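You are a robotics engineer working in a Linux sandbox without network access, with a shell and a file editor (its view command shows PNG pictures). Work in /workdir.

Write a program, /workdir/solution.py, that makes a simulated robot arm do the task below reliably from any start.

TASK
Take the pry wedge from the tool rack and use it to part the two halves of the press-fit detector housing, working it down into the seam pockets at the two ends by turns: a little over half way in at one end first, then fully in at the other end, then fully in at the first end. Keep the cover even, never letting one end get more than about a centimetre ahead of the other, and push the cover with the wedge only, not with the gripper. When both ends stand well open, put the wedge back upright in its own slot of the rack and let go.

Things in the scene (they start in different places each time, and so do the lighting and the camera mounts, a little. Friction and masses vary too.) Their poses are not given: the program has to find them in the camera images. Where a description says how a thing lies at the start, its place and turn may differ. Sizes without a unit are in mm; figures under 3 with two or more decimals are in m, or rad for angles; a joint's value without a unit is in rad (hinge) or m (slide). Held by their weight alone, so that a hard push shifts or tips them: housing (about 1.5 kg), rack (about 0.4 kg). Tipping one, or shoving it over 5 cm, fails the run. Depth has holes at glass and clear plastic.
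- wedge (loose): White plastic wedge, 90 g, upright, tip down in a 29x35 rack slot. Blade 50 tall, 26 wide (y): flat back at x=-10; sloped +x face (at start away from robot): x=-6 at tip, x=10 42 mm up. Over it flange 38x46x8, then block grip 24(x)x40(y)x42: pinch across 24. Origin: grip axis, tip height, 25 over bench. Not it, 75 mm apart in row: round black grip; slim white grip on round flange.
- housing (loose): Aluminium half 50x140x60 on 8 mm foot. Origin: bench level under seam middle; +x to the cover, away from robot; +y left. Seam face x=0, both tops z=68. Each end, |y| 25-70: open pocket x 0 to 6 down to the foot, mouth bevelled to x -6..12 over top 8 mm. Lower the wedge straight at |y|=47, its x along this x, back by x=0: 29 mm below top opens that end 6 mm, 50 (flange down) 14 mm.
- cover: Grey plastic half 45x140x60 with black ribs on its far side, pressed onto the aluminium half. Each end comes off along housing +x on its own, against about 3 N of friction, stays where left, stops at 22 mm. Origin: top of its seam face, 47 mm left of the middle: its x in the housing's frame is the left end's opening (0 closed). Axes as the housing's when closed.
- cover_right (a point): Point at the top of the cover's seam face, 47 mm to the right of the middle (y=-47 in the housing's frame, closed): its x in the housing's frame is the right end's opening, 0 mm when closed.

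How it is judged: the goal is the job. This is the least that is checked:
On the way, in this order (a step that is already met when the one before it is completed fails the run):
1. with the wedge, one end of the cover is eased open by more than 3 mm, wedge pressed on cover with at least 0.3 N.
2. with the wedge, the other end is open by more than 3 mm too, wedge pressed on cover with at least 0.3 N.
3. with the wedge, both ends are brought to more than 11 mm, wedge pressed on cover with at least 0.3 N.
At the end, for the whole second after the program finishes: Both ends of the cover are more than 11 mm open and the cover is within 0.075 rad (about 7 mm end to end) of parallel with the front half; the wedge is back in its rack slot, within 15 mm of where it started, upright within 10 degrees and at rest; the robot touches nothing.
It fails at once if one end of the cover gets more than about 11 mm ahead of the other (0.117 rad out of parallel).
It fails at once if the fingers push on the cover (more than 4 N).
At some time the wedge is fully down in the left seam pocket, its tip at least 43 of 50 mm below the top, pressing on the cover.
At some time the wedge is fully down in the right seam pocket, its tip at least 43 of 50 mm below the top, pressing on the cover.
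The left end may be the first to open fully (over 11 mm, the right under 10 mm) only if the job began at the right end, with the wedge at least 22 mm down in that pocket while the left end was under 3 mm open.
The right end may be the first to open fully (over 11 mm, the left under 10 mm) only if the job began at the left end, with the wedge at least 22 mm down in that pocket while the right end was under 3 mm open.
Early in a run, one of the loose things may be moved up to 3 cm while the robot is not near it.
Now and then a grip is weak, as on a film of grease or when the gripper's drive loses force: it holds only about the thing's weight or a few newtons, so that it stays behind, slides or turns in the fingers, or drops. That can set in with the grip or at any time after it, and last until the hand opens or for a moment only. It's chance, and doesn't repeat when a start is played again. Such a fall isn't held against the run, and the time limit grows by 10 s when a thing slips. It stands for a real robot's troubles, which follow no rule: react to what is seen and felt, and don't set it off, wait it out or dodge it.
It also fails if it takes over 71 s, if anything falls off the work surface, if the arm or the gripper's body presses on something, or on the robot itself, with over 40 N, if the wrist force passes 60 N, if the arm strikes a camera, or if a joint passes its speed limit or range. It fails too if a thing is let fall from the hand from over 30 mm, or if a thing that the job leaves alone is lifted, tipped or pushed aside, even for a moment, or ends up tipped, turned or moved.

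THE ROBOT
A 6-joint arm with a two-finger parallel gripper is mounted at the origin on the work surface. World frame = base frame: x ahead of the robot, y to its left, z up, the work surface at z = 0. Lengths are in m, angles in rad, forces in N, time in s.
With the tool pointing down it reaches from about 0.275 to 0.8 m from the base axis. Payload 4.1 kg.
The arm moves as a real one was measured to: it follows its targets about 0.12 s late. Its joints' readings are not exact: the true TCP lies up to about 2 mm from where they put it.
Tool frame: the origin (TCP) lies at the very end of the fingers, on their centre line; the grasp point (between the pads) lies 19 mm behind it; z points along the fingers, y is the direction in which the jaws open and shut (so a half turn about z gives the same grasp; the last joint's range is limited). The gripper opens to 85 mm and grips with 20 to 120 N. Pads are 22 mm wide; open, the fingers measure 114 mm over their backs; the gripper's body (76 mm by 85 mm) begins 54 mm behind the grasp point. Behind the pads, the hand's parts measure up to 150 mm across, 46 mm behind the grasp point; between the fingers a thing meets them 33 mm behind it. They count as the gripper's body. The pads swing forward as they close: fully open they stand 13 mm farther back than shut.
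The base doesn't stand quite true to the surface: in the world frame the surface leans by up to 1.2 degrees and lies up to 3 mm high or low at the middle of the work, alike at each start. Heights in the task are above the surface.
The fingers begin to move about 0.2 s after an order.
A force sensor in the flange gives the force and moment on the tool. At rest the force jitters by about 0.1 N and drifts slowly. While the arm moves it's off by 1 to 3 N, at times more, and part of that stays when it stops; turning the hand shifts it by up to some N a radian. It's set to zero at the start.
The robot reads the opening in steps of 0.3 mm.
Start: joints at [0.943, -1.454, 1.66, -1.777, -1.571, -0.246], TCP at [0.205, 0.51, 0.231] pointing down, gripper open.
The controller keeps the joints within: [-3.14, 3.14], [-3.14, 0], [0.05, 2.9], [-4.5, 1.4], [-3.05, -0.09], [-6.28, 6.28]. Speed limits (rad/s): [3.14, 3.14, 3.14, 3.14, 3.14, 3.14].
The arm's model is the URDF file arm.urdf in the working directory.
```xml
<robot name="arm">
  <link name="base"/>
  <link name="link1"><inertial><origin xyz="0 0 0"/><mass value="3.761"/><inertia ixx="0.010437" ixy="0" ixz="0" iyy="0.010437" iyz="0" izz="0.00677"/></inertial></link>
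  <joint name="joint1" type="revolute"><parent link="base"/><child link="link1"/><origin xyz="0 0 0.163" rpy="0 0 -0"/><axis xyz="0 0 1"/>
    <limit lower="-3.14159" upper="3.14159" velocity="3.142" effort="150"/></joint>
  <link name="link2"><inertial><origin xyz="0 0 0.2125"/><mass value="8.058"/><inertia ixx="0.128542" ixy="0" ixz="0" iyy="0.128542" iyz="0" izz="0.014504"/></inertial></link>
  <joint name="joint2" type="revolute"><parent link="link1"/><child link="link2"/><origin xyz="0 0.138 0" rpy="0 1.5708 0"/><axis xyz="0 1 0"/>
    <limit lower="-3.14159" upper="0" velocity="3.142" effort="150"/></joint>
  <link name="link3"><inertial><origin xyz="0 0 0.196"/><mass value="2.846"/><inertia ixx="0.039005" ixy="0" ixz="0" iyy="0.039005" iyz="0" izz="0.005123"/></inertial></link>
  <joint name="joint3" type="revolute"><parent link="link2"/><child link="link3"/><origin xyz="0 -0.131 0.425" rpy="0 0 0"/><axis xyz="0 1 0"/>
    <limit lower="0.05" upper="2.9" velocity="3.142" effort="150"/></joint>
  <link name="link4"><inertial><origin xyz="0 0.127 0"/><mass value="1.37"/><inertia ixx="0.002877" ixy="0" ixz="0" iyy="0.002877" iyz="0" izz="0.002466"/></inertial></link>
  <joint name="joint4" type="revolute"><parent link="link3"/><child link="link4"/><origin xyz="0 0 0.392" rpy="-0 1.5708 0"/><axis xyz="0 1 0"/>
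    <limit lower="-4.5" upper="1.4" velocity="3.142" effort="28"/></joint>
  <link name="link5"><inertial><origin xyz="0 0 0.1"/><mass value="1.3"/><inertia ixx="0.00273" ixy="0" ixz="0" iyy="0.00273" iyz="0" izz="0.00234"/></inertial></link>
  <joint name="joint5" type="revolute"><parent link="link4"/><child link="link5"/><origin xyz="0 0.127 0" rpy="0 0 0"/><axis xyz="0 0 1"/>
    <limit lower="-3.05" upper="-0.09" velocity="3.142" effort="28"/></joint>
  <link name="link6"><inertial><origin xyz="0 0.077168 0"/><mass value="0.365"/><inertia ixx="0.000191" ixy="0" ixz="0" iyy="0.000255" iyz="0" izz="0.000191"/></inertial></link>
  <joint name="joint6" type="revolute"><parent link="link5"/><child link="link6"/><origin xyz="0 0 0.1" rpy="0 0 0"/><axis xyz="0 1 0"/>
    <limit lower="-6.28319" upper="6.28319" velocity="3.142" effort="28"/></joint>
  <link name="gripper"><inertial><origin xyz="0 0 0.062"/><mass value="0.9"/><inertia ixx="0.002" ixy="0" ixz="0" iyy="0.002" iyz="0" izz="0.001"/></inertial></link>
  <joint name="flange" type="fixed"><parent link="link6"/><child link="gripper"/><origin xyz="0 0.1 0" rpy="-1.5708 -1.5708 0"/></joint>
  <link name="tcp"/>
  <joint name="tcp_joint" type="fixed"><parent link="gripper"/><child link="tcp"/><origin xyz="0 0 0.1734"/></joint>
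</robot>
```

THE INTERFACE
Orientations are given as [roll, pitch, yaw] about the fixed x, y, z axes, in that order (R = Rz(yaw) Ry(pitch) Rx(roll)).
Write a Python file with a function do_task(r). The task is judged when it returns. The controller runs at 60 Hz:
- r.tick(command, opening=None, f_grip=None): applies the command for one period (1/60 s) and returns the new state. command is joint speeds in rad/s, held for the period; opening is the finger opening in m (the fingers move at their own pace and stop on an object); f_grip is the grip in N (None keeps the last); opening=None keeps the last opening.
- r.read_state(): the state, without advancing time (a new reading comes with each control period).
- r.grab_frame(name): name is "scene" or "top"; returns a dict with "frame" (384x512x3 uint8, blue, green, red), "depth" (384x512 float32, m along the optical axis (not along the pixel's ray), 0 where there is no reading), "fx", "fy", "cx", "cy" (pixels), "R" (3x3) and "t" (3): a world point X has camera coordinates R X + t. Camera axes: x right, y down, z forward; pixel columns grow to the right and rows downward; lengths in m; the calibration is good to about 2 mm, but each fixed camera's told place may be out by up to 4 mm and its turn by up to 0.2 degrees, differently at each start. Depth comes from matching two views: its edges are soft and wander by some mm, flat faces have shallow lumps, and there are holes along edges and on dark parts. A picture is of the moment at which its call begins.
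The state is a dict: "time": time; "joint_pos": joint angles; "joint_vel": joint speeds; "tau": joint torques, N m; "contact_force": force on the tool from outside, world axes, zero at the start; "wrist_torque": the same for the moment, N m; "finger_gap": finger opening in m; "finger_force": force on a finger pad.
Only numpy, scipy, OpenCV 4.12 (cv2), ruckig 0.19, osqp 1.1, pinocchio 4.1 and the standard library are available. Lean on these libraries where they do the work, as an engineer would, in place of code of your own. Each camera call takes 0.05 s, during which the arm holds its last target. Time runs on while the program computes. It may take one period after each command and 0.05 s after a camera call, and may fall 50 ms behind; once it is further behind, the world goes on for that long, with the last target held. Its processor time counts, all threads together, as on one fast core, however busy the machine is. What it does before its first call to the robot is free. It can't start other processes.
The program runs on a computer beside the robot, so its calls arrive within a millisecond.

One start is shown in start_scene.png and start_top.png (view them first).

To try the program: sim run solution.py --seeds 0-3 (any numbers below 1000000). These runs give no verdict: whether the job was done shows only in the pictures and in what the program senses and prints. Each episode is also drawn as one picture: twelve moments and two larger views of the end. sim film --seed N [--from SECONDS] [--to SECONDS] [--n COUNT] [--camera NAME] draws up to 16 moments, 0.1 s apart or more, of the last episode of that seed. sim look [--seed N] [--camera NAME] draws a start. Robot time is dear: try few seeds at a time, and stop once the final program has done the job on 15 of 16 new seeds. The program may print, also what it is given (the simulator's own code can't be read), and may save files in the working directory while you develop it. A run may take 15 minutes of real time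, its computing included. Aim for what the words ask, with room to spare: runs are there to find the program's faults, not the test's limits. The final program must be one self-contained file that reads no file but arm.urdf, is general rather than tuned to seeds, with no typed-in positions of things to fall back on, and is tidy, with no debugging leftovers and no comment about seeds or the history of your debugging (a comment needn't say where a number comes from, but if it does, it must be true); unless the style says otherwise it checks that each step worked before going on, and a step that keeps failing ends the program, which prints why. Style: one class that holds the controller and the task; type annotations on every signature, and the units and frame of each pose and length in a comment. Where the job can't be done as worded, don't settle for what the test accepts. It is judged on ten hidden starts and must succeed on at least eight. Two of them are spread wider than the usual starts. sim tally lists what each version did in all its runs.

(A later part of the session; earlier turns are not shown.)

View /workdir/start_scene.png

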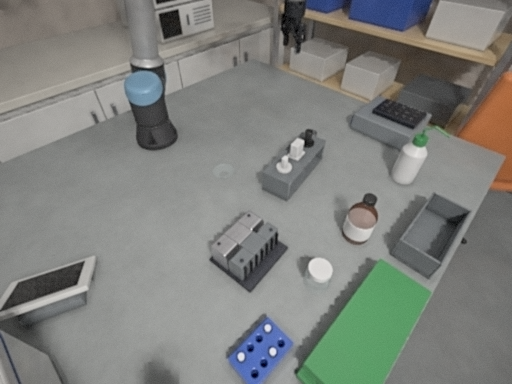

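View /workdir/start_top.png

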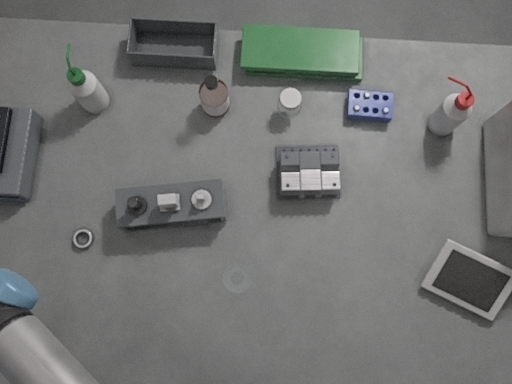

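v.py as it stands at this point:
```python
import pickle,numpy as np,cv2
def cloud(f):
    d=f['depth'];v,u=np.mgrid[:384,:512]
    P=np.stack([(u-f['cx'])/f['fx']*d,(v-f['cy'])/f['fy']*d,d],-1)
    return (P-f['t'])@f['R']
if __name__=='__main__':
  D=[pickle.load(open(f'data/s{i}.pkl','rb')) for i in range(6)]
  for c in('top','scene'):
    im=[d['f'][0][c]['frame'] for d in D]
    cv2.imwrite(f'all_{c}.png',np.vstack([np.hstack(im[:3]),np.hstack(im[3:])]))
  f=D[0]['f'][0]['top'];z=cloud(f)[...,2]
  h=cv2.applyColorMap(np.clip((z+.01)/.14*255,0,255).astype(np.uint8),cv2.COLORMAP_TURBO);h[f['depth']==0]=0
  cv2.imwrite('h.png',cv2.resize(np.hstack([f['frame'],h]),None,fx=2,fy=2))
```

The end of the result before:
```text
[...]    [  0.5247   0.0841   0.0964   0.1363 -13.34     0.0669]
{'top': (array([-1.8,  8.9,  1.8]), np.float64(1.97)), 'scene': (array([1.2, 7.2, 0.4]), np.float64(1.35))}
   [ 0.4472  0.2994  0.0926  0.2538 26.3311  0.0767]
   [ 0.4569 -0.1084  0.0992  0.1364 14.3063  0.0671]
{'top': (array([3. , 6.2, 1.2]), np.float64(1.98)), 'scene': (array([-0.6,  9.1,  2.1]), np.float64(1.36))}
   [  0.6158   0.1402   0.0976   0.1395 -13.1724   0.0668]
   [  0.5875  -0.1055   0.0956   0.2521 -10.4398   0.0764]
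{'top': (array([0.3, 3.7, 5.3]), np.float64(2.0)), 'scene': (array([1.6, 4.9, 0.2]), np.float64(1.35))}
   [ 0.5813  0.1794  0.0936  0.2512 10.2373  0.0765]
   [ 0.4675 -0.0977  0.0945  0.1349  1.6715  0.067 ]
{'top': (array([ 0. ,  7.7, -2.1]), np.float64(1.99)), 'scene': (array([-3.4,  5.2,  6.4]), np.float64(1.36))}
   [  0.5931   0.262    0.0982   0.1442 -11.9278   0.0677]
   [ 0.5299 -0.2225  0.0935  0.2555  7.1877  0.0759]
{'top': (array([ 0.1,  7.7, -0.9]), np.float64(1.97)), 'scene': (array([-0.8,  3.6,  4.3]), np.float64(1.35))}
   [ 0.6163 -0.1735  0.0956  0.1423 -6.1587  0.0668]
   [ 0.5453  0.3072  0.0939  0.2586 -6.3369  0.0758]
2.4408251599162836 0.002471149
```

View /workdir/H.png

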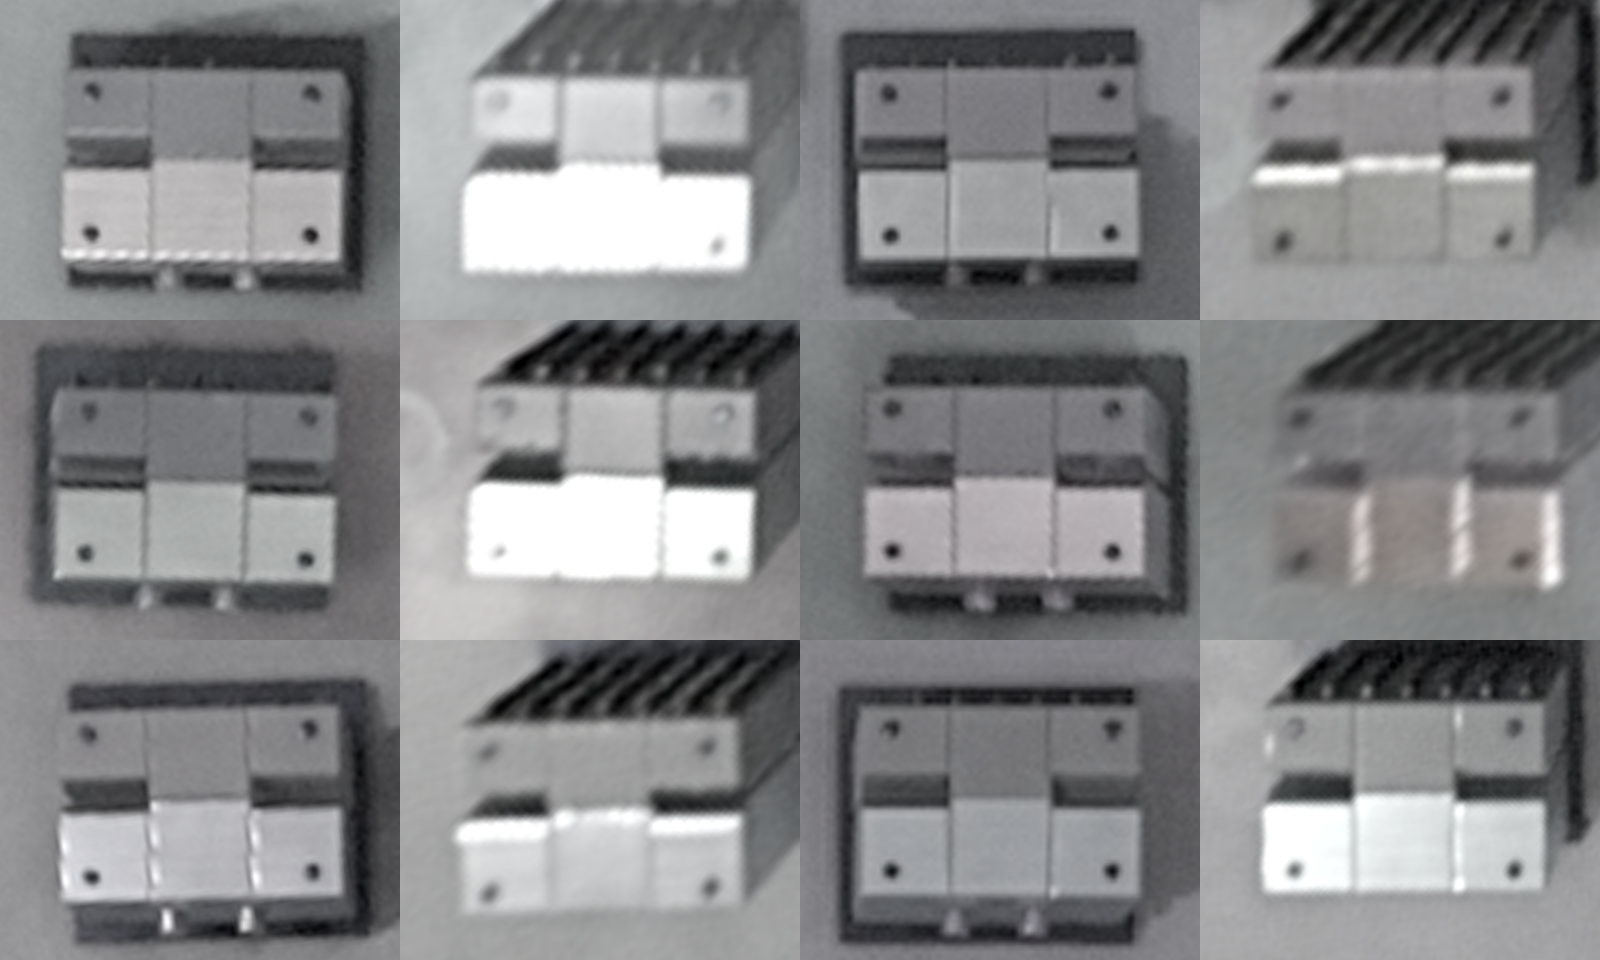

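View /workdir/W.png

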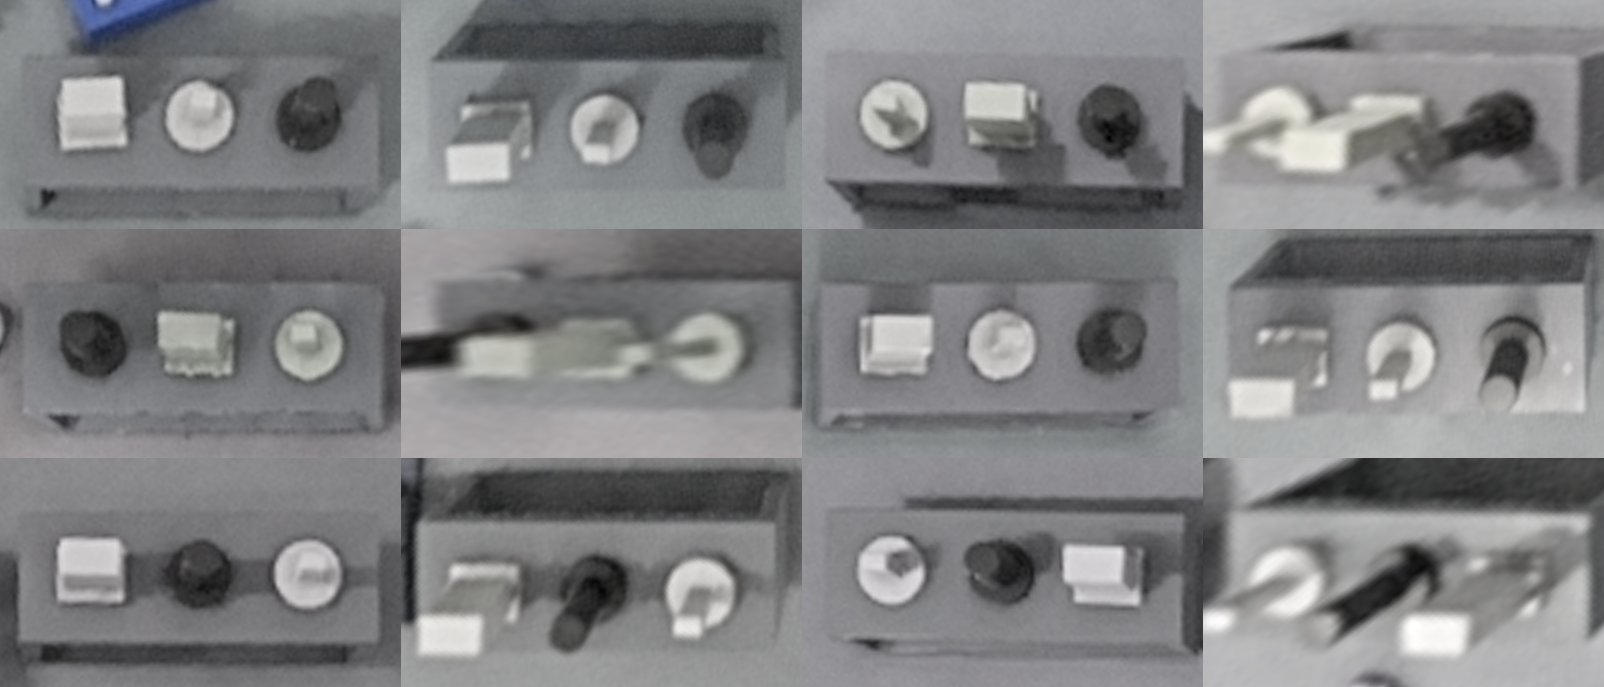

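```bash
cd /workdir; cat > head.py <<'E'
"""Part the press-fit detector housing with the pry wedge, then put the wedge back.

Units are m, rad, N and s. Poses are 4x4 matrices. Unless a comment says otherwise, poses and
points are in the bench frame: the base frame, tilted and raised so that the work surface is z = 0.
"""
from typing import Any, Callable, Optional

import cv2
import numpy as np
import pinocchio as pin
import ruckig
from scipy import ndimage
from scipy.spatial import ConvexHull
from scipy.spatial.transform import Rotation

Array = np.ndarray
View = dict[str, Any]  # a camera picture, its "R" and "t" taking bench points to camera coordinates

DT = 1 / 60  # s, control period
UP = np.array([0.0, 0.0, 1.0])

# Wedge, m in its own frame: blade, flange and grip, each an (x, z) outline and a half width in y.
WEDGE_PARTS = (
    (((-0.010, 0.0), (-0.006, 0.0), (0.010, 0.042), (0.010, 0.050), (-0.010, 0.050)), 0.013),
    (((-0.019, 0.050), (0.019, 0.050), (0.019, 0.058), (-0.019, 0.058)), 0.023),
    (((-0.012, 0.058), (0.012, 0.058), (0.012, 0.100), (-0.012, 0.100)), 0.020),
)
WEDGE_MIDDLE = np.array([0.0, 0.0, 0.060])  # m, wedge frame
BLADE_LENGTH = 0.050  # m, tip to flange
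FLANGE_TOP = 0.058  # m, z in the wedge frame
BLADE_BACK = -0.010  # m, x of the flat back in the wedge frame

# Rack, m in its own frame (origin on the bench under the middle slot, y along the row).
RACK_HALF = (0.045, 0.125)  # half size in x and y, measured in the pictures
RACK_TOP = 0.075
SLOT_PITCH = 0.075

# Housing, m in its own frame.
HOUSING_TOP = 0.068
POCKET_Y = 0.047
SCREW_Y, FRONT_SCREW_X, COVER_SCREW_X = 0.055, -0.038, 0.033  # measured in the pictures


def pose(position: Any = (0.0, 0.0, 0.0), turn: Any = (0.0, 0.0, 0.0)) -> Array:
    """Pose from a position (m) and a rotation vector (rad), both in the parent frame."""
    result = np.eye(4)
    result[:3, :3] = pin.exp3(np.asarray(turn, float))
    result[:3, 3] = position
    return result


def carry(frame: Array, points: Array) -> Array:
    """Points (m) given in `frame`, expressed in its parent frame."""
    return points @ frame[:3, :3].T + frame[:3, 3]


def project(view: View, points: Array) -> tuple[Array, Array]:
    """Pixels (column, row) and depths (m along the optical axis) of bench points."""
    local = points @ view["R"].T + view["t"]
    return local[..., :2] / local[..., 2:] * view["focal"] + view["centre"], local[..., 2]


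def sample(image: Array, pixels: Array, mode: int = cv2.INTER_LINEAR) -> Array:
    """Image values at a two-dimensional table of pixels."""
    return cv2.remap(image, pixels.astype(np.float32), None, mode, borderMode=cv2.BORDER_REPLICATE)


def cloud(view: View, step: int = 1) -> Array:
    """Bench points (m) of the pixels that have a depth."""
    depth = view["depth"][::step, ::step]
    rows, columns = np.nonzero(depth)
    rays = np.c_[(np.c_[columns, rows] * step - view["centre"]) / view["focal"], np.ones(len(rows))]
    return (rays * depth[rows, columns, None] - view["t"]) @ view["R"]


def eye(view: View) -> Array:
    """Position of the camera (m)."""
    return -view["R"].T @ view["t"]


def maximise(score: Callable[[Array, Array], Array], spread: Any, rounds: int = 10,
             count: int = 150) -> tuple[Array, float]:
    """Cross-entropy search about zero; `score` gets the trial vectors and their present mean."""
    random = np.random.default_rng(0)
    spread = np.asarray(spread, float)
    mean, covariance = np.zeros(len(spread)), np.eye(len(spread))
    for _ in range(rounds):
        trials = mean + random.standard_normal((count, len(mean))) @ np.linalg.cholesky(covariance).T
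        values = score(trials * spread, mean * spread)
        order = np.argsort(-values)[:count // 7]
        mean = trials[order].mean(0)
        covariance = 0.25 * covariance + 0.75 * np.cov(trials[order].T)
    return mean * spread, float(values[order].mean())


def wedge_model() -> dict[str, Any]:
    """Face planes, face samples and edge samples of the wedge (m, wedge frame)."""
    planes, faces, edges, corners = [], [], [], []

    def between(start: Array, end: Array, pitch: float) -> Array:
        count = max(1, round(np.linalg.norm(end - start) / pitch))
        return start + (np.arange(count)[:, None] + 0.5) / count * (end - start)

    for outline, half in WEDGE_PARTS:
        ring, across = np.array([(x, 0.0, z) for x, z in outline]), np.array([0.0, half, 0.0])
        corners.append(np.r_[ring - across, ring + across])
        planes.append(np.unique(ConvexHull(corners[-1]).equations.round(7), axis=0))
        for start, end in zip(ring, np.roll(ring, -1, 0)):
            along = (end - start) / np.linalg.norm(end - start)
            for side in (-across, across):
                edges += [(*p, *along) for p in between(start + side, end + side, 0.005)]
            edges += [(*p, 0, 1, 0) for p in between(start - across, start + across, 0.005)]
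            faces += [(*p, along[2], 0, -along[0]) for q in between(start, end, 0.009)
                      for p in between(q - across, q + across, 0.009)]
        low, high = ring.min(0), ring.max(0)
        for q in between(low, np.array([high[0], 0, low[2]]), 0.008):
            for p in between(q, np.array([q[0], 0, high[2]]), 0.008):
                if (planes[-1] @ (*p, 1)).max() < 0:
                    faces += [(*(p + side * across), 0, side, 0) for side in (-1, 1)]
    return {"planes": planes, "faces": np.array(faces), "edges": np.array(edges),
            "corners": np.concatenate(corners)}


WEDGE = wedge_model()


def hidden(points: Array, camera: Array) -> Array:
    """Which points the wedge hides from a camera position (all in m, wedge frame)."""
    result = np.zeros(len(points), bool)
    for planes in WEDGE["planes"]:
        rate = (camera - points) @ planes[:, :3].T
        crossing = -(points @ planes[:, :3].T + planes[:, 3] + 2e-4) / np.where(rate == 0, 1e-12, rate)
        result |= np.where(rate < 0, crossing, 0).max(1) < np.where(rate >= 0, crossing, 1).min(1)
    return result


def wedge_match(view: View, poses: Array, mean: Array, below: float) -> tuple[Array, float]:
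    """Evidence in one picture for each wedge pose near `mean`, and the most there could be.

    Only the part of the wedge with z < `below` (m, wedge frame) is used.
    """
    camera = carry(np.linalg.inv(mean), eye(view))
    turns, places = poses[:, :3, :3].transpose(0, 2, 1), poses[:, None, :3, 3]

    def visible(samples: Array) -> Array:
        samples = samples[(samples[:, 2] < below) & ~hidden(samples[:, :3], camera)]
        pixels, depth = project(view, carry(mean, samples[None, :, :3]))
        seen = sample(view["depth"], pixels, cv2.INTER_NEAREST)
        return samples[((seen == 0) | (seen > depth - 0.018))[0]]

    edges, faces = visible(WEDGE["edges"]), visible(WEDGE["faces"])
    if min(len(edges), len(faces)) < 5:
        return np.zeros(len(poses)), 0.0
    along = (project(view, carry(mean, edges[:, :3] + 1e-3 * edges[:, 3:]))[0]
             - project(view, carry(mean, edges[:, :3]))[0])
    length = np.linalg.norm(along, axis=1)
    normal = 0.8 * along[:, ::-1] * (1, -1) / length[:, None]
    pixels = project(view, edges[:, :3] @ turns + places)[0]
    step = np.abs(sample(view["grey"], pixels + normal) - sample(view["grey"], pixels - normal))
    edge_weight = length / length.max()

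    rays = camera - faces[:, :3]
    facing = np.abs((rays * faces[:, 3:]).sum(1)) / np.linalg.norm(rays, axis=1)
    pixels, depth = project(view, faces[:, :3] @ turns + places)
    seen = sample(view["depth"], pixels, cv2.INTER_NEAREST)
    agreement = np.where(seen > 0, 1 / (1 + ((seen - depth) / 0.008) ** 2), 0.3)
    evidence = (step / (step + 25)) @ edge_weight + agreement @ facing
    return evidence, float(edge_weight.sum() + facing.sum())


def fit_wedge(views: list[View], guess: Array, spread: Any, below: float = np.inf,
              rounds: int = 12, count: int = 150) -> tuple[Array, float]:
    """Wedge pose near `guess` and its quality from 0 to 1.

    `spread` is the doubt in the guess: x, y, z (m) and the turns about them (rad), wedge frame.
    """
    def poses(trials: Array) -> Array:
        change = np.tile(np.eye(4), (len(trials), 1, 1))
        change[:, :3, :3] = Rotation.from_rotvec(trials[:, 3:]).as_matrix()
        change[:, :3, 3] = trials[:, :3] + WEDGE_MIDDLE - change[:, :3, :3] @ WEDGE_MIDDLE
        return guess @ change

    def score(trials: Array, mean: Array) -> Array:
        matches = [wedge_match(view, poses(trials), poses(mean[None])[0], below) for view in views]
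        return sum(m[0] for m in matches) / max(sum(m[1] for m in matches), 20.0)

    best, quality = maximise(score, spread, rounds, count)
    return poses(best[None])[0], quality


def contrast_marks(lines: Any, screw_x: float) -> Array:
    """Pairs of a bright and a dark point on the top of one half (m, housing frame, closed).

    Each line is a start, an end and the direction to its bright side, and is mirrored in y.
    """
    pairs = []
    for start, end, bright in lines:
        count = round(np.linalg.norm(np.subtract(end, start)) / 0.004)
        offset = 0.0018 * np.array(bright)
        pairs += [(p + offset, p - offset) for p in np.linspace(start, end, count)]
    screw = np.array([screw_x, SCREW_Y])
    pairs += [(screw + 0.006 * np.array([np.cos(a), np.sin(a)]), screw)
              for a in np.linspace(0, 2 * np.pi, 16, endpoint=False)]
    return np.r_[np.array(pairs), np.array(pairs) * (1, -1)]


FRONT_MARKS = contrast_marks((((-0.006, 0.029), (-0.006, 0.066), (-1, 0)),
                              ((0.0, 0.002), (0.0, 0.021), (-1, 0)),
                              ((-0.046, 0.070), (-0.010, 0.070), (0, -1))), FRONT_SCREW_X)
COVER_MARKS = contrast_marks((((0.012, 0.029), (0.012, 0.066), (1, 0)),
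                              ((0.045, 0.002), (0.045, 0.066), (-1, 0))), COVER_SCREW_X)


def mark_contrast(view: View, housing: Array, marks: Array, shifts: Array) -> Array:
    """Mean contrast (-1 to 1) of the marks for each shift (x, y in m, yaw in rad; housing frame)."""
    x, y = marks.reshape(-1, 2).T
    cos, sin = np.cos(shifts[:, 2:]), np.sin(shifts[:, 2:])
    points = np.stack([shifts[:, :1] + cos * x - sin * y, shifts[:, 1:2] + sin * x + cos * y,
                       np.full((len(shifts), len(x)), HOUSING_TOP)], -1)
    grey = sample(view["grey"], project(view, carry(housing, points))[0])
    step = grey[:, ::2] - grey[:, 1::2]
    return (step / (np.abs(step) + 50)).mean(1)


def fit_housing(view: View, guess: Array) -> tuple[Array, float]:
    """Pose of the aluminium half near `guess`, and the contrast of its marks there."""
    grid = np.mgrid[-0.012:0.0121:0.002, -0.008:0.0081:0.002, -0.1:0.101:0.025].reshape(3, -1).T
    start = grid[mark_contrast(view, guess, FRONT_MARKS, grid).argmax()]
    step, quality = maximise(lambda trials, _: mark_contrast(view, guess, FRONT_MARKS, start + trials),
                             (0.001, 0.001, 0.015), 6, 80)
    x, y, yaw = start + step
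    return guess @ pose((x, y, 0), yaw * UP), quality


def fit_cover(view: View, housing: Array) -> tuple[Array, float]:
    """Openings of the left and right ends (m along the housing's x), and the marks' contrast."""
    grid = np.mgrid[-0.002:0.0231:0.001, 0:1, -0.14:0.141:0.02].reshape(3, -1).T
    start = grid[mark_contrast(view, housing, COVER_MARKS, grid).argmax()]
    step, quality = maximise(lambda trials, _: mark_contrast(view, housing, COVER_MARKS, start + trials),
                             (0.001, 0.001, 0.015), 6, 80)
    x, _, yaw = start + step
    return x + np.array([-POCKET_Y, POCKET_Y]) * np.sin(yaw), quality


MAP_CORNER = np.array([0.15, -0.60])  # m, x and y of the first cell of a height map
MAP_CELL = 0.004  # m
MAP_SHAPE = (180, 300)


def height_map(view: View) -> Array:
    """Height (m) of what the camera sees over each cell of the bench; 0 where it sees nothing."""
    points = cloud(view)
    cells = np.rint((points[:, :2] - MAP_CORNER) / MAP_CELL).astype(int)
    inside = ((cells >= 0) & (cells < MAP_SHAPE)).all(1)
    heights = np.zeros(MAP_SHAPE, np.float32)
    np.maximum.at(heights, tuple(cells[inside].T), points[inside, 2].astype(np.float32))
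    return cv2.medianBlur(heights, 3)


def find_block(mask: Array, half: tuple[float, float]) -> tuple[Array, float]:
    """Pose of the free-standing rectangle of half size `half` (m) that best fits a map's mask.

    Its x points away from the robot. Also returns the fit, 1 being perfect.
    """
    rim = 0.014  # m, the band round the rectangle that should be free
    reach = int((np.hypot(*half) + rim) / MAP_CELL) + 1
    x, y = np.mgrid[-reach:reach + 1, -reach:reach + 1] * MAP_CELL
    best = (-np.inf, 0.0, (0, 0))
    for yaw in np.radians(np.arange(-90, 90, 5)):
        out = np.maximum(np.abs(x * np.cos(yaw) + y * np.sin(yaw)) - half[0],
                         np.abs(y * np.cos(yaw) - x * np.sin(yaw)) - half[1])
        inner, band = out < 0, (out >= 0) & (out < rim)
        kernel = (inner / inner.sum() - band / band.sum()).astype(np.float32)
        _, value, _, cell = cv2.minMaxLoc(cv2.filter2D(mask.astype(np.float32), -1, kernel,
                                                       borderType=cv2.BORDER_CONSTANT))
        best = max(best, (value, yaw, cell[::-1]))
    value, yaw, cell = best
    return pose((*(MAP_CORNER + np.array(cell) * MAP_CELL), 0), yaw * UP), value


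def fit_rack(view: View, guess: Array) -> Array:
    """Pose of the rack, from the outline of the points at the height of its top."""
    points = carry(np.linalg.inv(guess), cloud(view))
    points = points[(np.abs(points[:, :2]) < np.add(RACK_HALF, 0.015)).all(1)
                    & (np.abs(points[:, 2] - RACK_TOP) < 0.012)]

    def inside(trials: Array, _: Array) -> Array:
        x, y = points[:, 0] - trials[:, :1], points[:, 1] - trials[:, 1:2]
        cos, sin = np.cos(trials[:, 2:]), np.sin(trials[:, 2:])
        out = np.maximum(np.abs(cos * x + sin * y) - RACK_HALF[0], np.abs(cos * y - sin * x) - RACK_HALF[1])
        return -np.clip(out + 0.004, 0, 0.008).sum(1)

    points = points[(np.abs(points[:, :2]) > np.subtract(RACK_HALF, 0.02)).any(1)]
    (x, y, yaw), _ = maximise(inside, (0.002, 0.002, 0.03), 6, 50)
    return guess @ pose((x, y, 0), yaw * UP)


def fit_plane(view: View) -> Array:
    """The work surface as z = a x + b y + c (m, in the frame of the view): returns a, b, c."""
    points = cloud(view, 3)
    points = points[(np.abs(points - (0.48, 0, 0)) < (0.28, 0.4, 0.03)).all(1)]
    terms = np.c_[points[:, :2], np.ones(len(points))]
    flat = np.ones(len(points), bool)
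    for tolerance in (0.010, 0.006, 0.004, 0.004, 0.004):
        plane = np.linalg.lstsq(terms[flat], points[flat, 2], rcond=None)[0]
        flat = np.abs(terms @ plane - points[:, 2]) < tolerance
    return plane


def plane_pose(plane: Array) -> Array:
    """Frame on the plane z = a x + b y + c (m) whose z is its normal."""
    return pose((0, 0, plane[2]), (np.arctan(plane[1]), -np.arctan(plane[0]), 0))


def make_view(picture: dict[str, Any], bench: Array) -> View:
    """View of a picture; `bench` is the bench frame in the world as that camera reckons it."""
    grey = cv2.GaussianBlur(picture["frame"].astype(np.float32).mean(2), (0, 0), 0.6)
    return {"grey": grey, "depth": picture["depth"], "R": picture["R"] @ bench[:3, :3],
            "t": picture["R"] @ bench[:3, 3] + picture["t"],
            "focal": np.array([picture["fx"], picture["fy"]]),
            "centre": np.array([picture["cx"], picture["cy"]])}

E
cat > t1.py <<'E'
from head import *
import pickle,time,glob
np.set_printoptions(precision=1,suppress=True)
def xyy(T): return np.r_[T[:3,3]*1e3,np.degrees(pin.log3(T[:3,:3].copy()))]
def draw(pic,view,T,hw=25,S=300):
    c=project(view,carry(T,WEDGE_MIDDLE))[0];k=S/(2*hw)
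    M=np.array([[k,0,S/2-k*c[0]],[0,k,S/2-k*c[1]]])
    im=cv2.warpAffine(pic['frame'],M,(S,S),flags=cv2.INTER_CUBIC)
    e=WEDGE['edges'][:,:3];e=e[~hidden(e,carry(np.linalg.inv(T),eye(view)))]
    for p in (project(view,carry(T,e))[0]-c)*k+S/2: cv2.circle(im,tuple(int(round(a)) for a in p),1,(0,0,255),-1)
    return im
if __name__=='__main__':
  ims=[]
  for i in range(6):
    d=pickle.load(open(f'data/s{i}.pkl','rb'))['f'][0]
    t=time.process_time()
    V={c:make_view(d[c],plane_pose(fit_plane(make_view(d[c],np.eye(4))))) for c in d}
    top=V['top'];h=height_map(top);t1=time.process_time()
    H,hq=find_block((h>.055)&(h<.09),(.0475,.07));R,rq=find_block((h>.06)&(h<.14),RACK_HALF);t2=time.process_time()
    H2,q=fit_housing(top,H@pose((.0025,0,0)));o,cq=fit_cover(top,H2);R2=fit_rack(top,R);t3=time.process_time()
    print(i,'H',round(hq,2),xyy(H),xyy(H2),round(q,2),o*1e3,round(cq,2));print('  R',round(rq,2),xyy(R),xyy(R2))
    Hs,q=fit_housing(V['scene'],H2);print('  scene H',xyy(Hs)-xyy(H2),round(q,2),fit_cover(V['scene'],Hs)[0]*1e3)
    fits=[fit_wedge([top],R2@pose((0,k*SLOT_PITCH,.025)),(.002,.002,.0005,.001,.001,.03),rounds=8,count=80) for k in(-1,0,1)];t4=time.process_time()
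    W,q=max(fits,key=lambda f:f[1]);print('  W',[round(f[1],2) for f in fits],xyy(np.linalg.inv(R2)@W))
    W2,q=fit_wedge([V['scene']],W,(.005,.005,.0003,.001,.001,.005));print('  scene W',xyy(W2)-xyy(W),round(q,2))
    print('  t',np.diff([t,t1,t2,t3,t4,time.process_time()])*1e3)
    ims.append(np.vstack([draw(d['top'],top,W),draw(d['scene'],V['scene'],W2)]))
  cv2.imwrite('W.png',np.hstack(ims))
E
OMP_NUM_THREADS=1 python3 t1.py
```

View /workdir/W.png

```text
0 H 0.9 [526.  84.   0.   0.  -0. -15.] [525.2  83.    0.    0.   -0.  -13.7] 0.58 [ 0.  -0.4] 0.46
  R 0.87 [ 650. -220.    0.    0.   -0.  -20.] [ 649.9 -217.6    0.     0.    -0.   -17.8]
  scene H [-3.5 -2.4  0.   0.   0.  -1.8] 0.36 [-3.3  0. ]
  W [0.39, 0.4, 0.65] [-1.7 74.7 23.8 -0.1 -0.1  2.4]
  scene W [-4.8 -3.6  0.5 -0.1 -0.   0.8] 0.58
  t [ 46.2 192.3  50.7  55.6  21.4]
1 H 0.88 [ 454. -108.    0.    0.    0.   15.] [ 456.2 -107.     0.     0.     0.    12.6] 0.56 [-0.5  0. ] 0.39
  R 0.89 [446. 300.   0.   0.   0.  25.] [446.4 298.4   0.    0.    0.   27. ]
  scene H [ 3.9 -6.7  0.   0.   0.   0.2] 0.52 [-0.3  0.2]
  W [0.39, 0.6, 0.36] [-2.  -0.3 25.3 -0.   0.1 -3.5]
  scene W [ 3.9 -5.4  0.2 -0.2  0.1  1.1] 0.52
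  t [ 41.9 184.   42.9  47.8  18.4]
2 H 0.88 [618. 140.   0.   0.  -0. -15.] [616.1 140.3   0.    0.   -0.  -11.5] 0.59 [0.7 0.4] 0.46
  R 0.92 [ 586. -104.    0.    0.   -0.  -10.] [ 585.1 -103.8    0.     0.    -0.   -10.8]
  scene H [-5.4  1.3  0.   0.   0.  -0.1] 0.42 [-1.6 -1.2]
  W [0.43, 0.38, 0.67] [ 0.2 74.7 24.3 -0.1  0.  -0.2]
  scene W [-7.5  3.8  1.  -0.2  0.1 -0.2] 0.59
  t [ 35.5 175.5  43.1  54.2  19.7]
3 H 0.9 [466. -96.   0.   0.   0.   0.] [468.2 -96.8   0.    0.    0.    2.4] 0.56 [ 0.4 -0. ] 0.48
  R 0.93 [578. 180.   0.   0.   0.  10.] [578.9 178.6   0.    0.    0.    9.5]
  scene H [ 0.6  1.9  0.   0.   0.  -0.5] 0.33 [-2.2 -1.5]
  W [0.4, 0.57, 0.41] [-1.  -0.4 24.5 -0.  -0.  -2.6]
  scene W [-1.3  1.9 -0.2 -0.1 -0.1  0.6] 0.59
  t [ 38.8 176.9  41.   48.1  18.2]
4 H 0.88 [594. 264.   0.   0.  -0. -15.] [594.7 260.3   0.    0.   -0.  -12. ] 0.56 [ 0. -0.] 0.41
  R 0.87 [ 530. -220.    0.    0.    0.    5.] [ 529.5 -220.6    0.     0.     0.     7.7]
  scene H [-3.3 -5.2  0.   0.   0.   0. ] 0.23 [-2.4 -0.9]
  W [0.39, 0.38, 0.62] [-0.6 74.6 23.5 -0.1 -0.1 -1.6]
  scene W [-3.6 -2.4  0.9  0.   0.2  0.1] 0.56
  t [ 36.5 175.2  45.9  51.3  20.1]
5 H 0.93 [ 618. -172.    0.    0.   -0.   -5.] [ 618.  -174.1    0.     0.    -0.    -6.2] 0.53 [0.7 0.6] 0.43
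  R 0.86 [546. 308.   0.   0.  -0.  -5.] [543.2 305.4   0.    0.   -0.   -7. ]
  scene H [ 1.7 -1.3  0.   0.   0.  -0. ] 0.58 [-0.5 -0.3]
  W [0.64, 0.37, 0.36] [ -0.  -73.5  23.3  -0.1  -0.1  -1.9]
  scene W [-1.8 -4.1 -0.1 -0.   0.   0.7] 0.53
  t [ 41.5 171.4  48.2  50.5  19.8]
```

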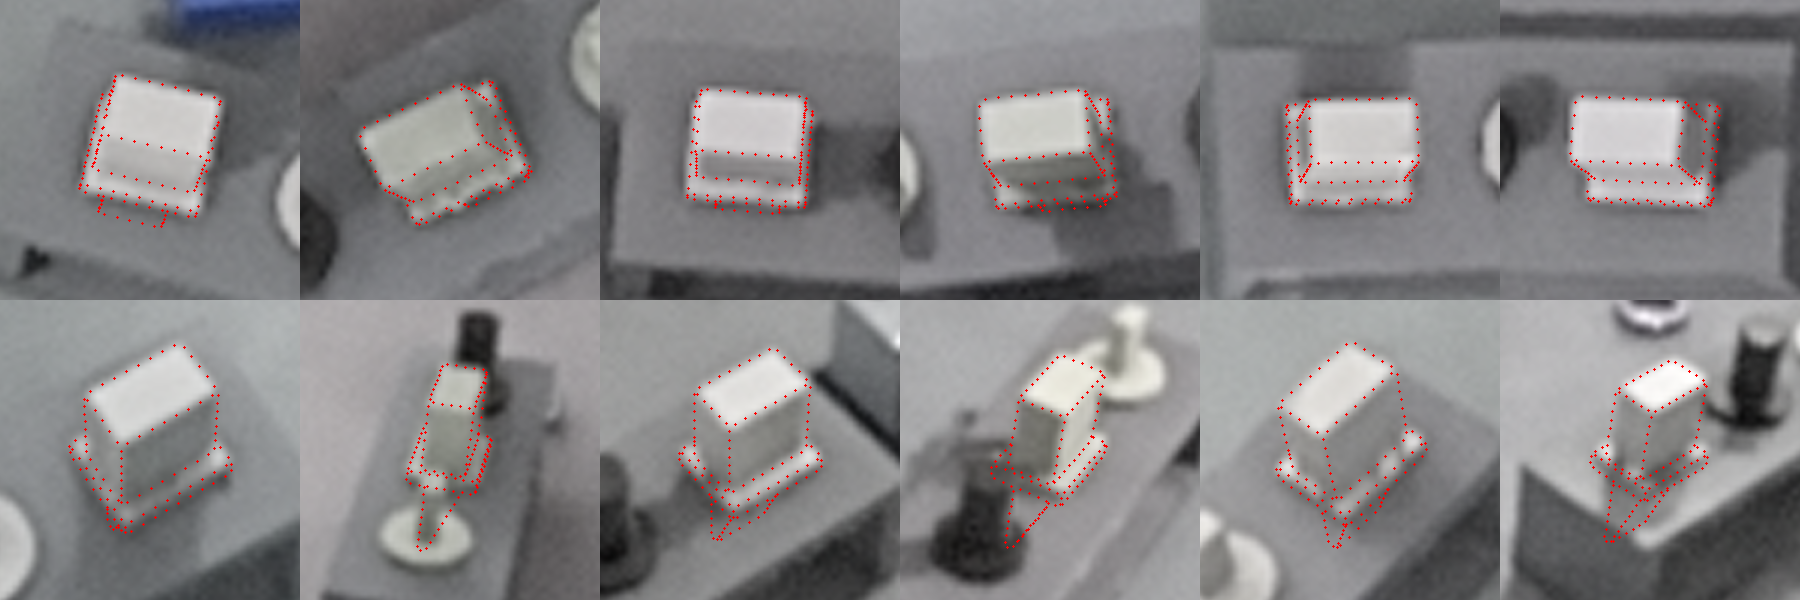

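```bash
cd /workdir; python3 - <<'E'
s=open('head.py').read()
s=s.replace("mean: Array, below: float)","mean: Array, span: tuple[float, float])")
s=s.replace("Only the part of the wedge with z < `below` (m, wedge frame) is used.","Only the part of the wedge within `span` (lowest and highest z, m, wedge frame) is used.")
s=s.replace("samples[(samples[:, 2] < below) & ~hidden(samples[:, :3], camera)]","samples[(samples[:, 2] > span[0]) & (samples[:, 2] < span[1])]\n        samples = samples[~hidden(samples[:, :3], camera)]\n        if len(samples) == 0:\n            return samples")
s=s.replace("below: float = np.inf,","span: tuple[float, float] = WHOLE,").replace("[0], below) for","[0], span) for")
s=s.replace("\n# Rack, m in","WHOLE, HEAD, UNDER_FINGERS = (-1.0, 1.0), (0.049, 1.0), (-1.0, 0.059)  # m, spans of z in the wedge frame\n\n# Rack, m in")
open('head.py','w').write(s)
E
cat > exp1.py <<'E'
import pickle
class A:
    def __init__(s,r):
        s.r=r;s.model=pin.buildModelFromUrdf('arm.urdf');s.data=s.model.createData();s.fid=s.model.getFrameId('tcp')
        s.state=r.read_state();s.q=np.array(s.state['joint_pos']);s.bench=np.eye(4);s.log=[];s.pics=[];s.tag=''
    def fk(s,q):
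        pin.framesForwardKinematics(s.model,s.data,q);return np.linalg.inv(s.bench)@s.data.oMf[s.fid].homogeneous
    def step(s,T,**k):
        q=s.q.copy();G=pin.SE3(s.bench@T)
        for _ in range(2):
            J=pin.computeFrameJacobian(s.model,s.data,q,s.fid);pin.framesForwardKinematics(s.model,s.data,q)
            q+=np.linalg.solve(J,pin.log6(s.data.oMf[s.fid].actInv(G)).vector)
        v=np.clip((q-s.q)/DT,-2.5,2.5);s.q=s.q+v*DT;s.state=s.r.tick(v,**k);s.T=T
        s.log.append((s.tag,s.state,T.copy(),s.fk(np.array(s.state['joint_pos']))))
    def wait(s,t,**k):
        for _ in range(round(t/DT)):s.step(s.T,**k)
    def move(s,G,v=.35,a=1.):
        S=s.T;d=G[:3,3]-S[:3,3];w=pin.log3(G[:3,:3]@S[:3,:3].T);L=max(np.linalg.norm(d),.25*np.linalg.norm(w),1e-6)
        i=ruckig.InputParameter(1);i.target_position=[L];i.max_velocity=[v];i.max_acceleration=[a];i.max_jerk=[8*a];tr=ruckig.Trajectory(1);ruckig.Ruckig(1).calculate(i,tr)
        for t in np.arange(DT,tr.duration+DT,DT):
            u=tr.at_time(min(t,tr.duration))[0][0]/L;T=np.eye(4);T[:3,:3]=pin.exp3(w*u)@S[:3,:3];T[:3,3]=S[:3,3]+d*u;s.step(T)
    def snap(s,tag):
        d={c:s.r.grab_frame(c) for c in('top','scene')};s.pics.append((tag,d,s.T.copy()));return d
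    def run(s):
        d=s.snap('start');pl={c:fit_plane(make_view(d[c],np.eye(4))) for c in d};B={c:plane_pose(pl[c]) for c in d}
        s.bench=plane_pose((pl['top']+pl['scene'])/2);s.T=s.fk(s.q)
        V={c:make_view(d[c],B[c]) for c in d};top=V['top'];h=height_map(top)
        H,_=find_block((h>.055)&(h<.09),(.0475,.07));R,_=find_block((h>.06)&(h<.14),RACK_HALF);R=fit_rack(top,R)
        W,q=max([fit_wedge([top],R@pose((0,k*SLOT_PITCH,.025)),(.002,.002,.0002,.001,.001,.03),HEAD,rounds=8,count=80) for k in(-1,0,1)],key=lambda f:f[1])
        W2,q=fit_wedge([V['scene']],W,(.005,.005,.0002,.001,.001,.005),HEAD)
        o=(W2[:3,3]-W[:3,3])/2;o[2]=0;B['top']=B['top']@pose(-o);B['scene']=B['scene']@pose(o);W=pose(o)@W;H=pose(o)@H;W[2,3]=.025
        s.B=B;print('offset',o*1e3,'t',s.r.read_state()['time'])
        Gs=[pose((0,0,.065),(0,0,k*np.pi/2))@pose(turn=(np.pi,0,0)) for k in(1,-1)]
        G=min(Gs,key=lambda g:np.linalg.norm(pin.log3((W@g)[:3,:3]@s.T[:3,:3].T)));s.G=G;s.W=W
        s.tag='go';s.step(s.T,opening=.055,f_grip=80);s.move(pose(UP*.08)@W@G);s.move(W@G,.15);s.wait(.3)
        s.tag='close';s.wait(1.,opening=0);print(s.state['finger_gap'],s.state['finger_force'])
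        s.tag='lift';s.move(pose(UP*.075)@W@G,.15);s.wait(.3);d=s.snap('lift')
        H,q=fit_housing(make_view(d['top'],B['top']),H@pose((.0025,0,0)));print('H',q,H[:3,3]);s.H=H
        for n,(side,depth) in enumerate(((1,.029),(-1,.052),(1,.052))):
            at=lambda x,z:H@pose((.01+x,side*.047,.068-z))@G
            s.tag=f'tr{n}';x=.001
            if n==0: s.move(at(x,-.075))
            s.move(at(x,-.012));s.wait(.4);s.snap(f'hover{n}');s.wait(.2)
            f0=np.mean([l[1]['contact_force'] for l in s.log[-10:]],0);z=-.012;s.tag=f'in{n}'
            while z<depth:
                f=H[:3,:3].T@(s.state['contact_force']-f0)
                if f[2]>15:break
                z+=.015*DT;x+=np.clip(f[0]*.0005,-.005,.005)*DT
                s.step(at(x,z))
            s.tag=f'hold{n}';s.wait(.5);s.snap(f'down{n}');s.tag=f'out{n}';s.move(at(x+.0,-.02),.08)
            s.tag='look';T=s.T.copy();T[:3,3]+=(-.12,-.15,0.02);s.move(T);s.wait(.3);d=s.snap(f'look{n}')
            v=make_view(d['top'],B['top']);H2,q=fit_housing(v,H);print(n,'x',x,'z',z,q,(H2[:3,3]-H[:3,3])*1e3,fit_cover(v,H2))
        s.tag='back';s.move(pose(UP*.075)@s.T);s.move(pose(UP*.075)@W@G);s.move(W@G,.05);s.wait(.8,opening=.055);s.move(pose(UP*.08)@W@G)
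def do_task(r):
    a=A(r)
    try:a.run()
    finally:pickle.dump({k:v for k,v in a.__dict__.items() if k in'log pics B G W H bench'.split()},open('data/e1_%d.pkl'%(abs(a.W[0,3])*1000),'wb'))
E
cat head.py exp1.py > e1.py; sim run e1.py --seeds 0-1
```

```text
seed 0: stopped at 0.10 s: the program stopped with an error, or used up its computing time (0.1 s)
  peaks (forces smoothed over 0.04 s; joint_speed as a share of its limit): {'wrist_N': 0.02, 'joint_speed': 0.0}
  printed:
    Traceback (most recent call last):
      File "/workdir/e1.py", line 382, in do_task
        try:a.run()
            ~~~~~^^
      File "/workdir/e1.py", line 351, in run
        d=s.snap('start');pl={c:fit_plane(make_view(d[c],np.eye(4))) for c in d};B={c:plane_pose(pl[c]) for c in d}
      File "/workdir/e1.py", line 349, in snap
        d={c:s.r.grab_frame(c) for c in('top','scene')};s.pics.append((tag,d,s.T.copy()));return d
                                                                             ^^^
    AttributeError: 'A' object has no attribute 'T'
    
    During handling of the above exception, another exception occurred:
    
    Traceback (most recent call last):
      File "/workdir/e1.py", line 383, in do_task
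        finally:pickle.dump({k:v for k,v in a.__dict__.items() if k in'log pics B G W H bench'.split()},open('data/e1_%d.pkl'%(abs(a.W[0,3])*1000),'wb'))
                                                                                                                                   ^^^
    AttributeError: 'A' object has no attribute 'W'
seed 1: stopped at 0.10 s: the program stopped with an error, or used up its computing time (0.1 s)
  peaks (forces smoothed over 0.04 s; joint_speed as a share of its limit): {'wrist_N': 0.02, 'joint_speed': 0.0}
  printed:
    Traceback (most recent call last):
      File "/workdir/e1.py", line 382, in do_task
        try:a.run()
            ~~~~~^^
      File "/workdir/e1.py", line 351, in run
        d=s.snap('start');pl={c:fit_plane(make_view(d[c],np.eye(4))) for c in d};B={c:plane_pose(pl[c]) for c in d}
      File "/workdir/e1.py", line 349, in snap
        d={c:s.r.grab_frame(c) for c in('top','scene')};s.pics.append((tag,d,s.T.copy()));return d
                                                                             ^^^
    AttributeError: 'A' object has no attribute 'T'
    
    During handling of the above exception, another exception occurred:
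    
    Traceback (most recent call last):
      File "/workdir/e1.py", line 383, in do_task
        finally:pickle.dump({k:v for k,v in a.__dict__.items() if k in'log pics B G W H bench'.split()},open('data/e1_%d.pkl'%(abs(a.W[0,3])*1000),'wb'))
                                                                                                                                   ^^^
    AttributeError: 'A' object has no attribute 'W'
2 run
```

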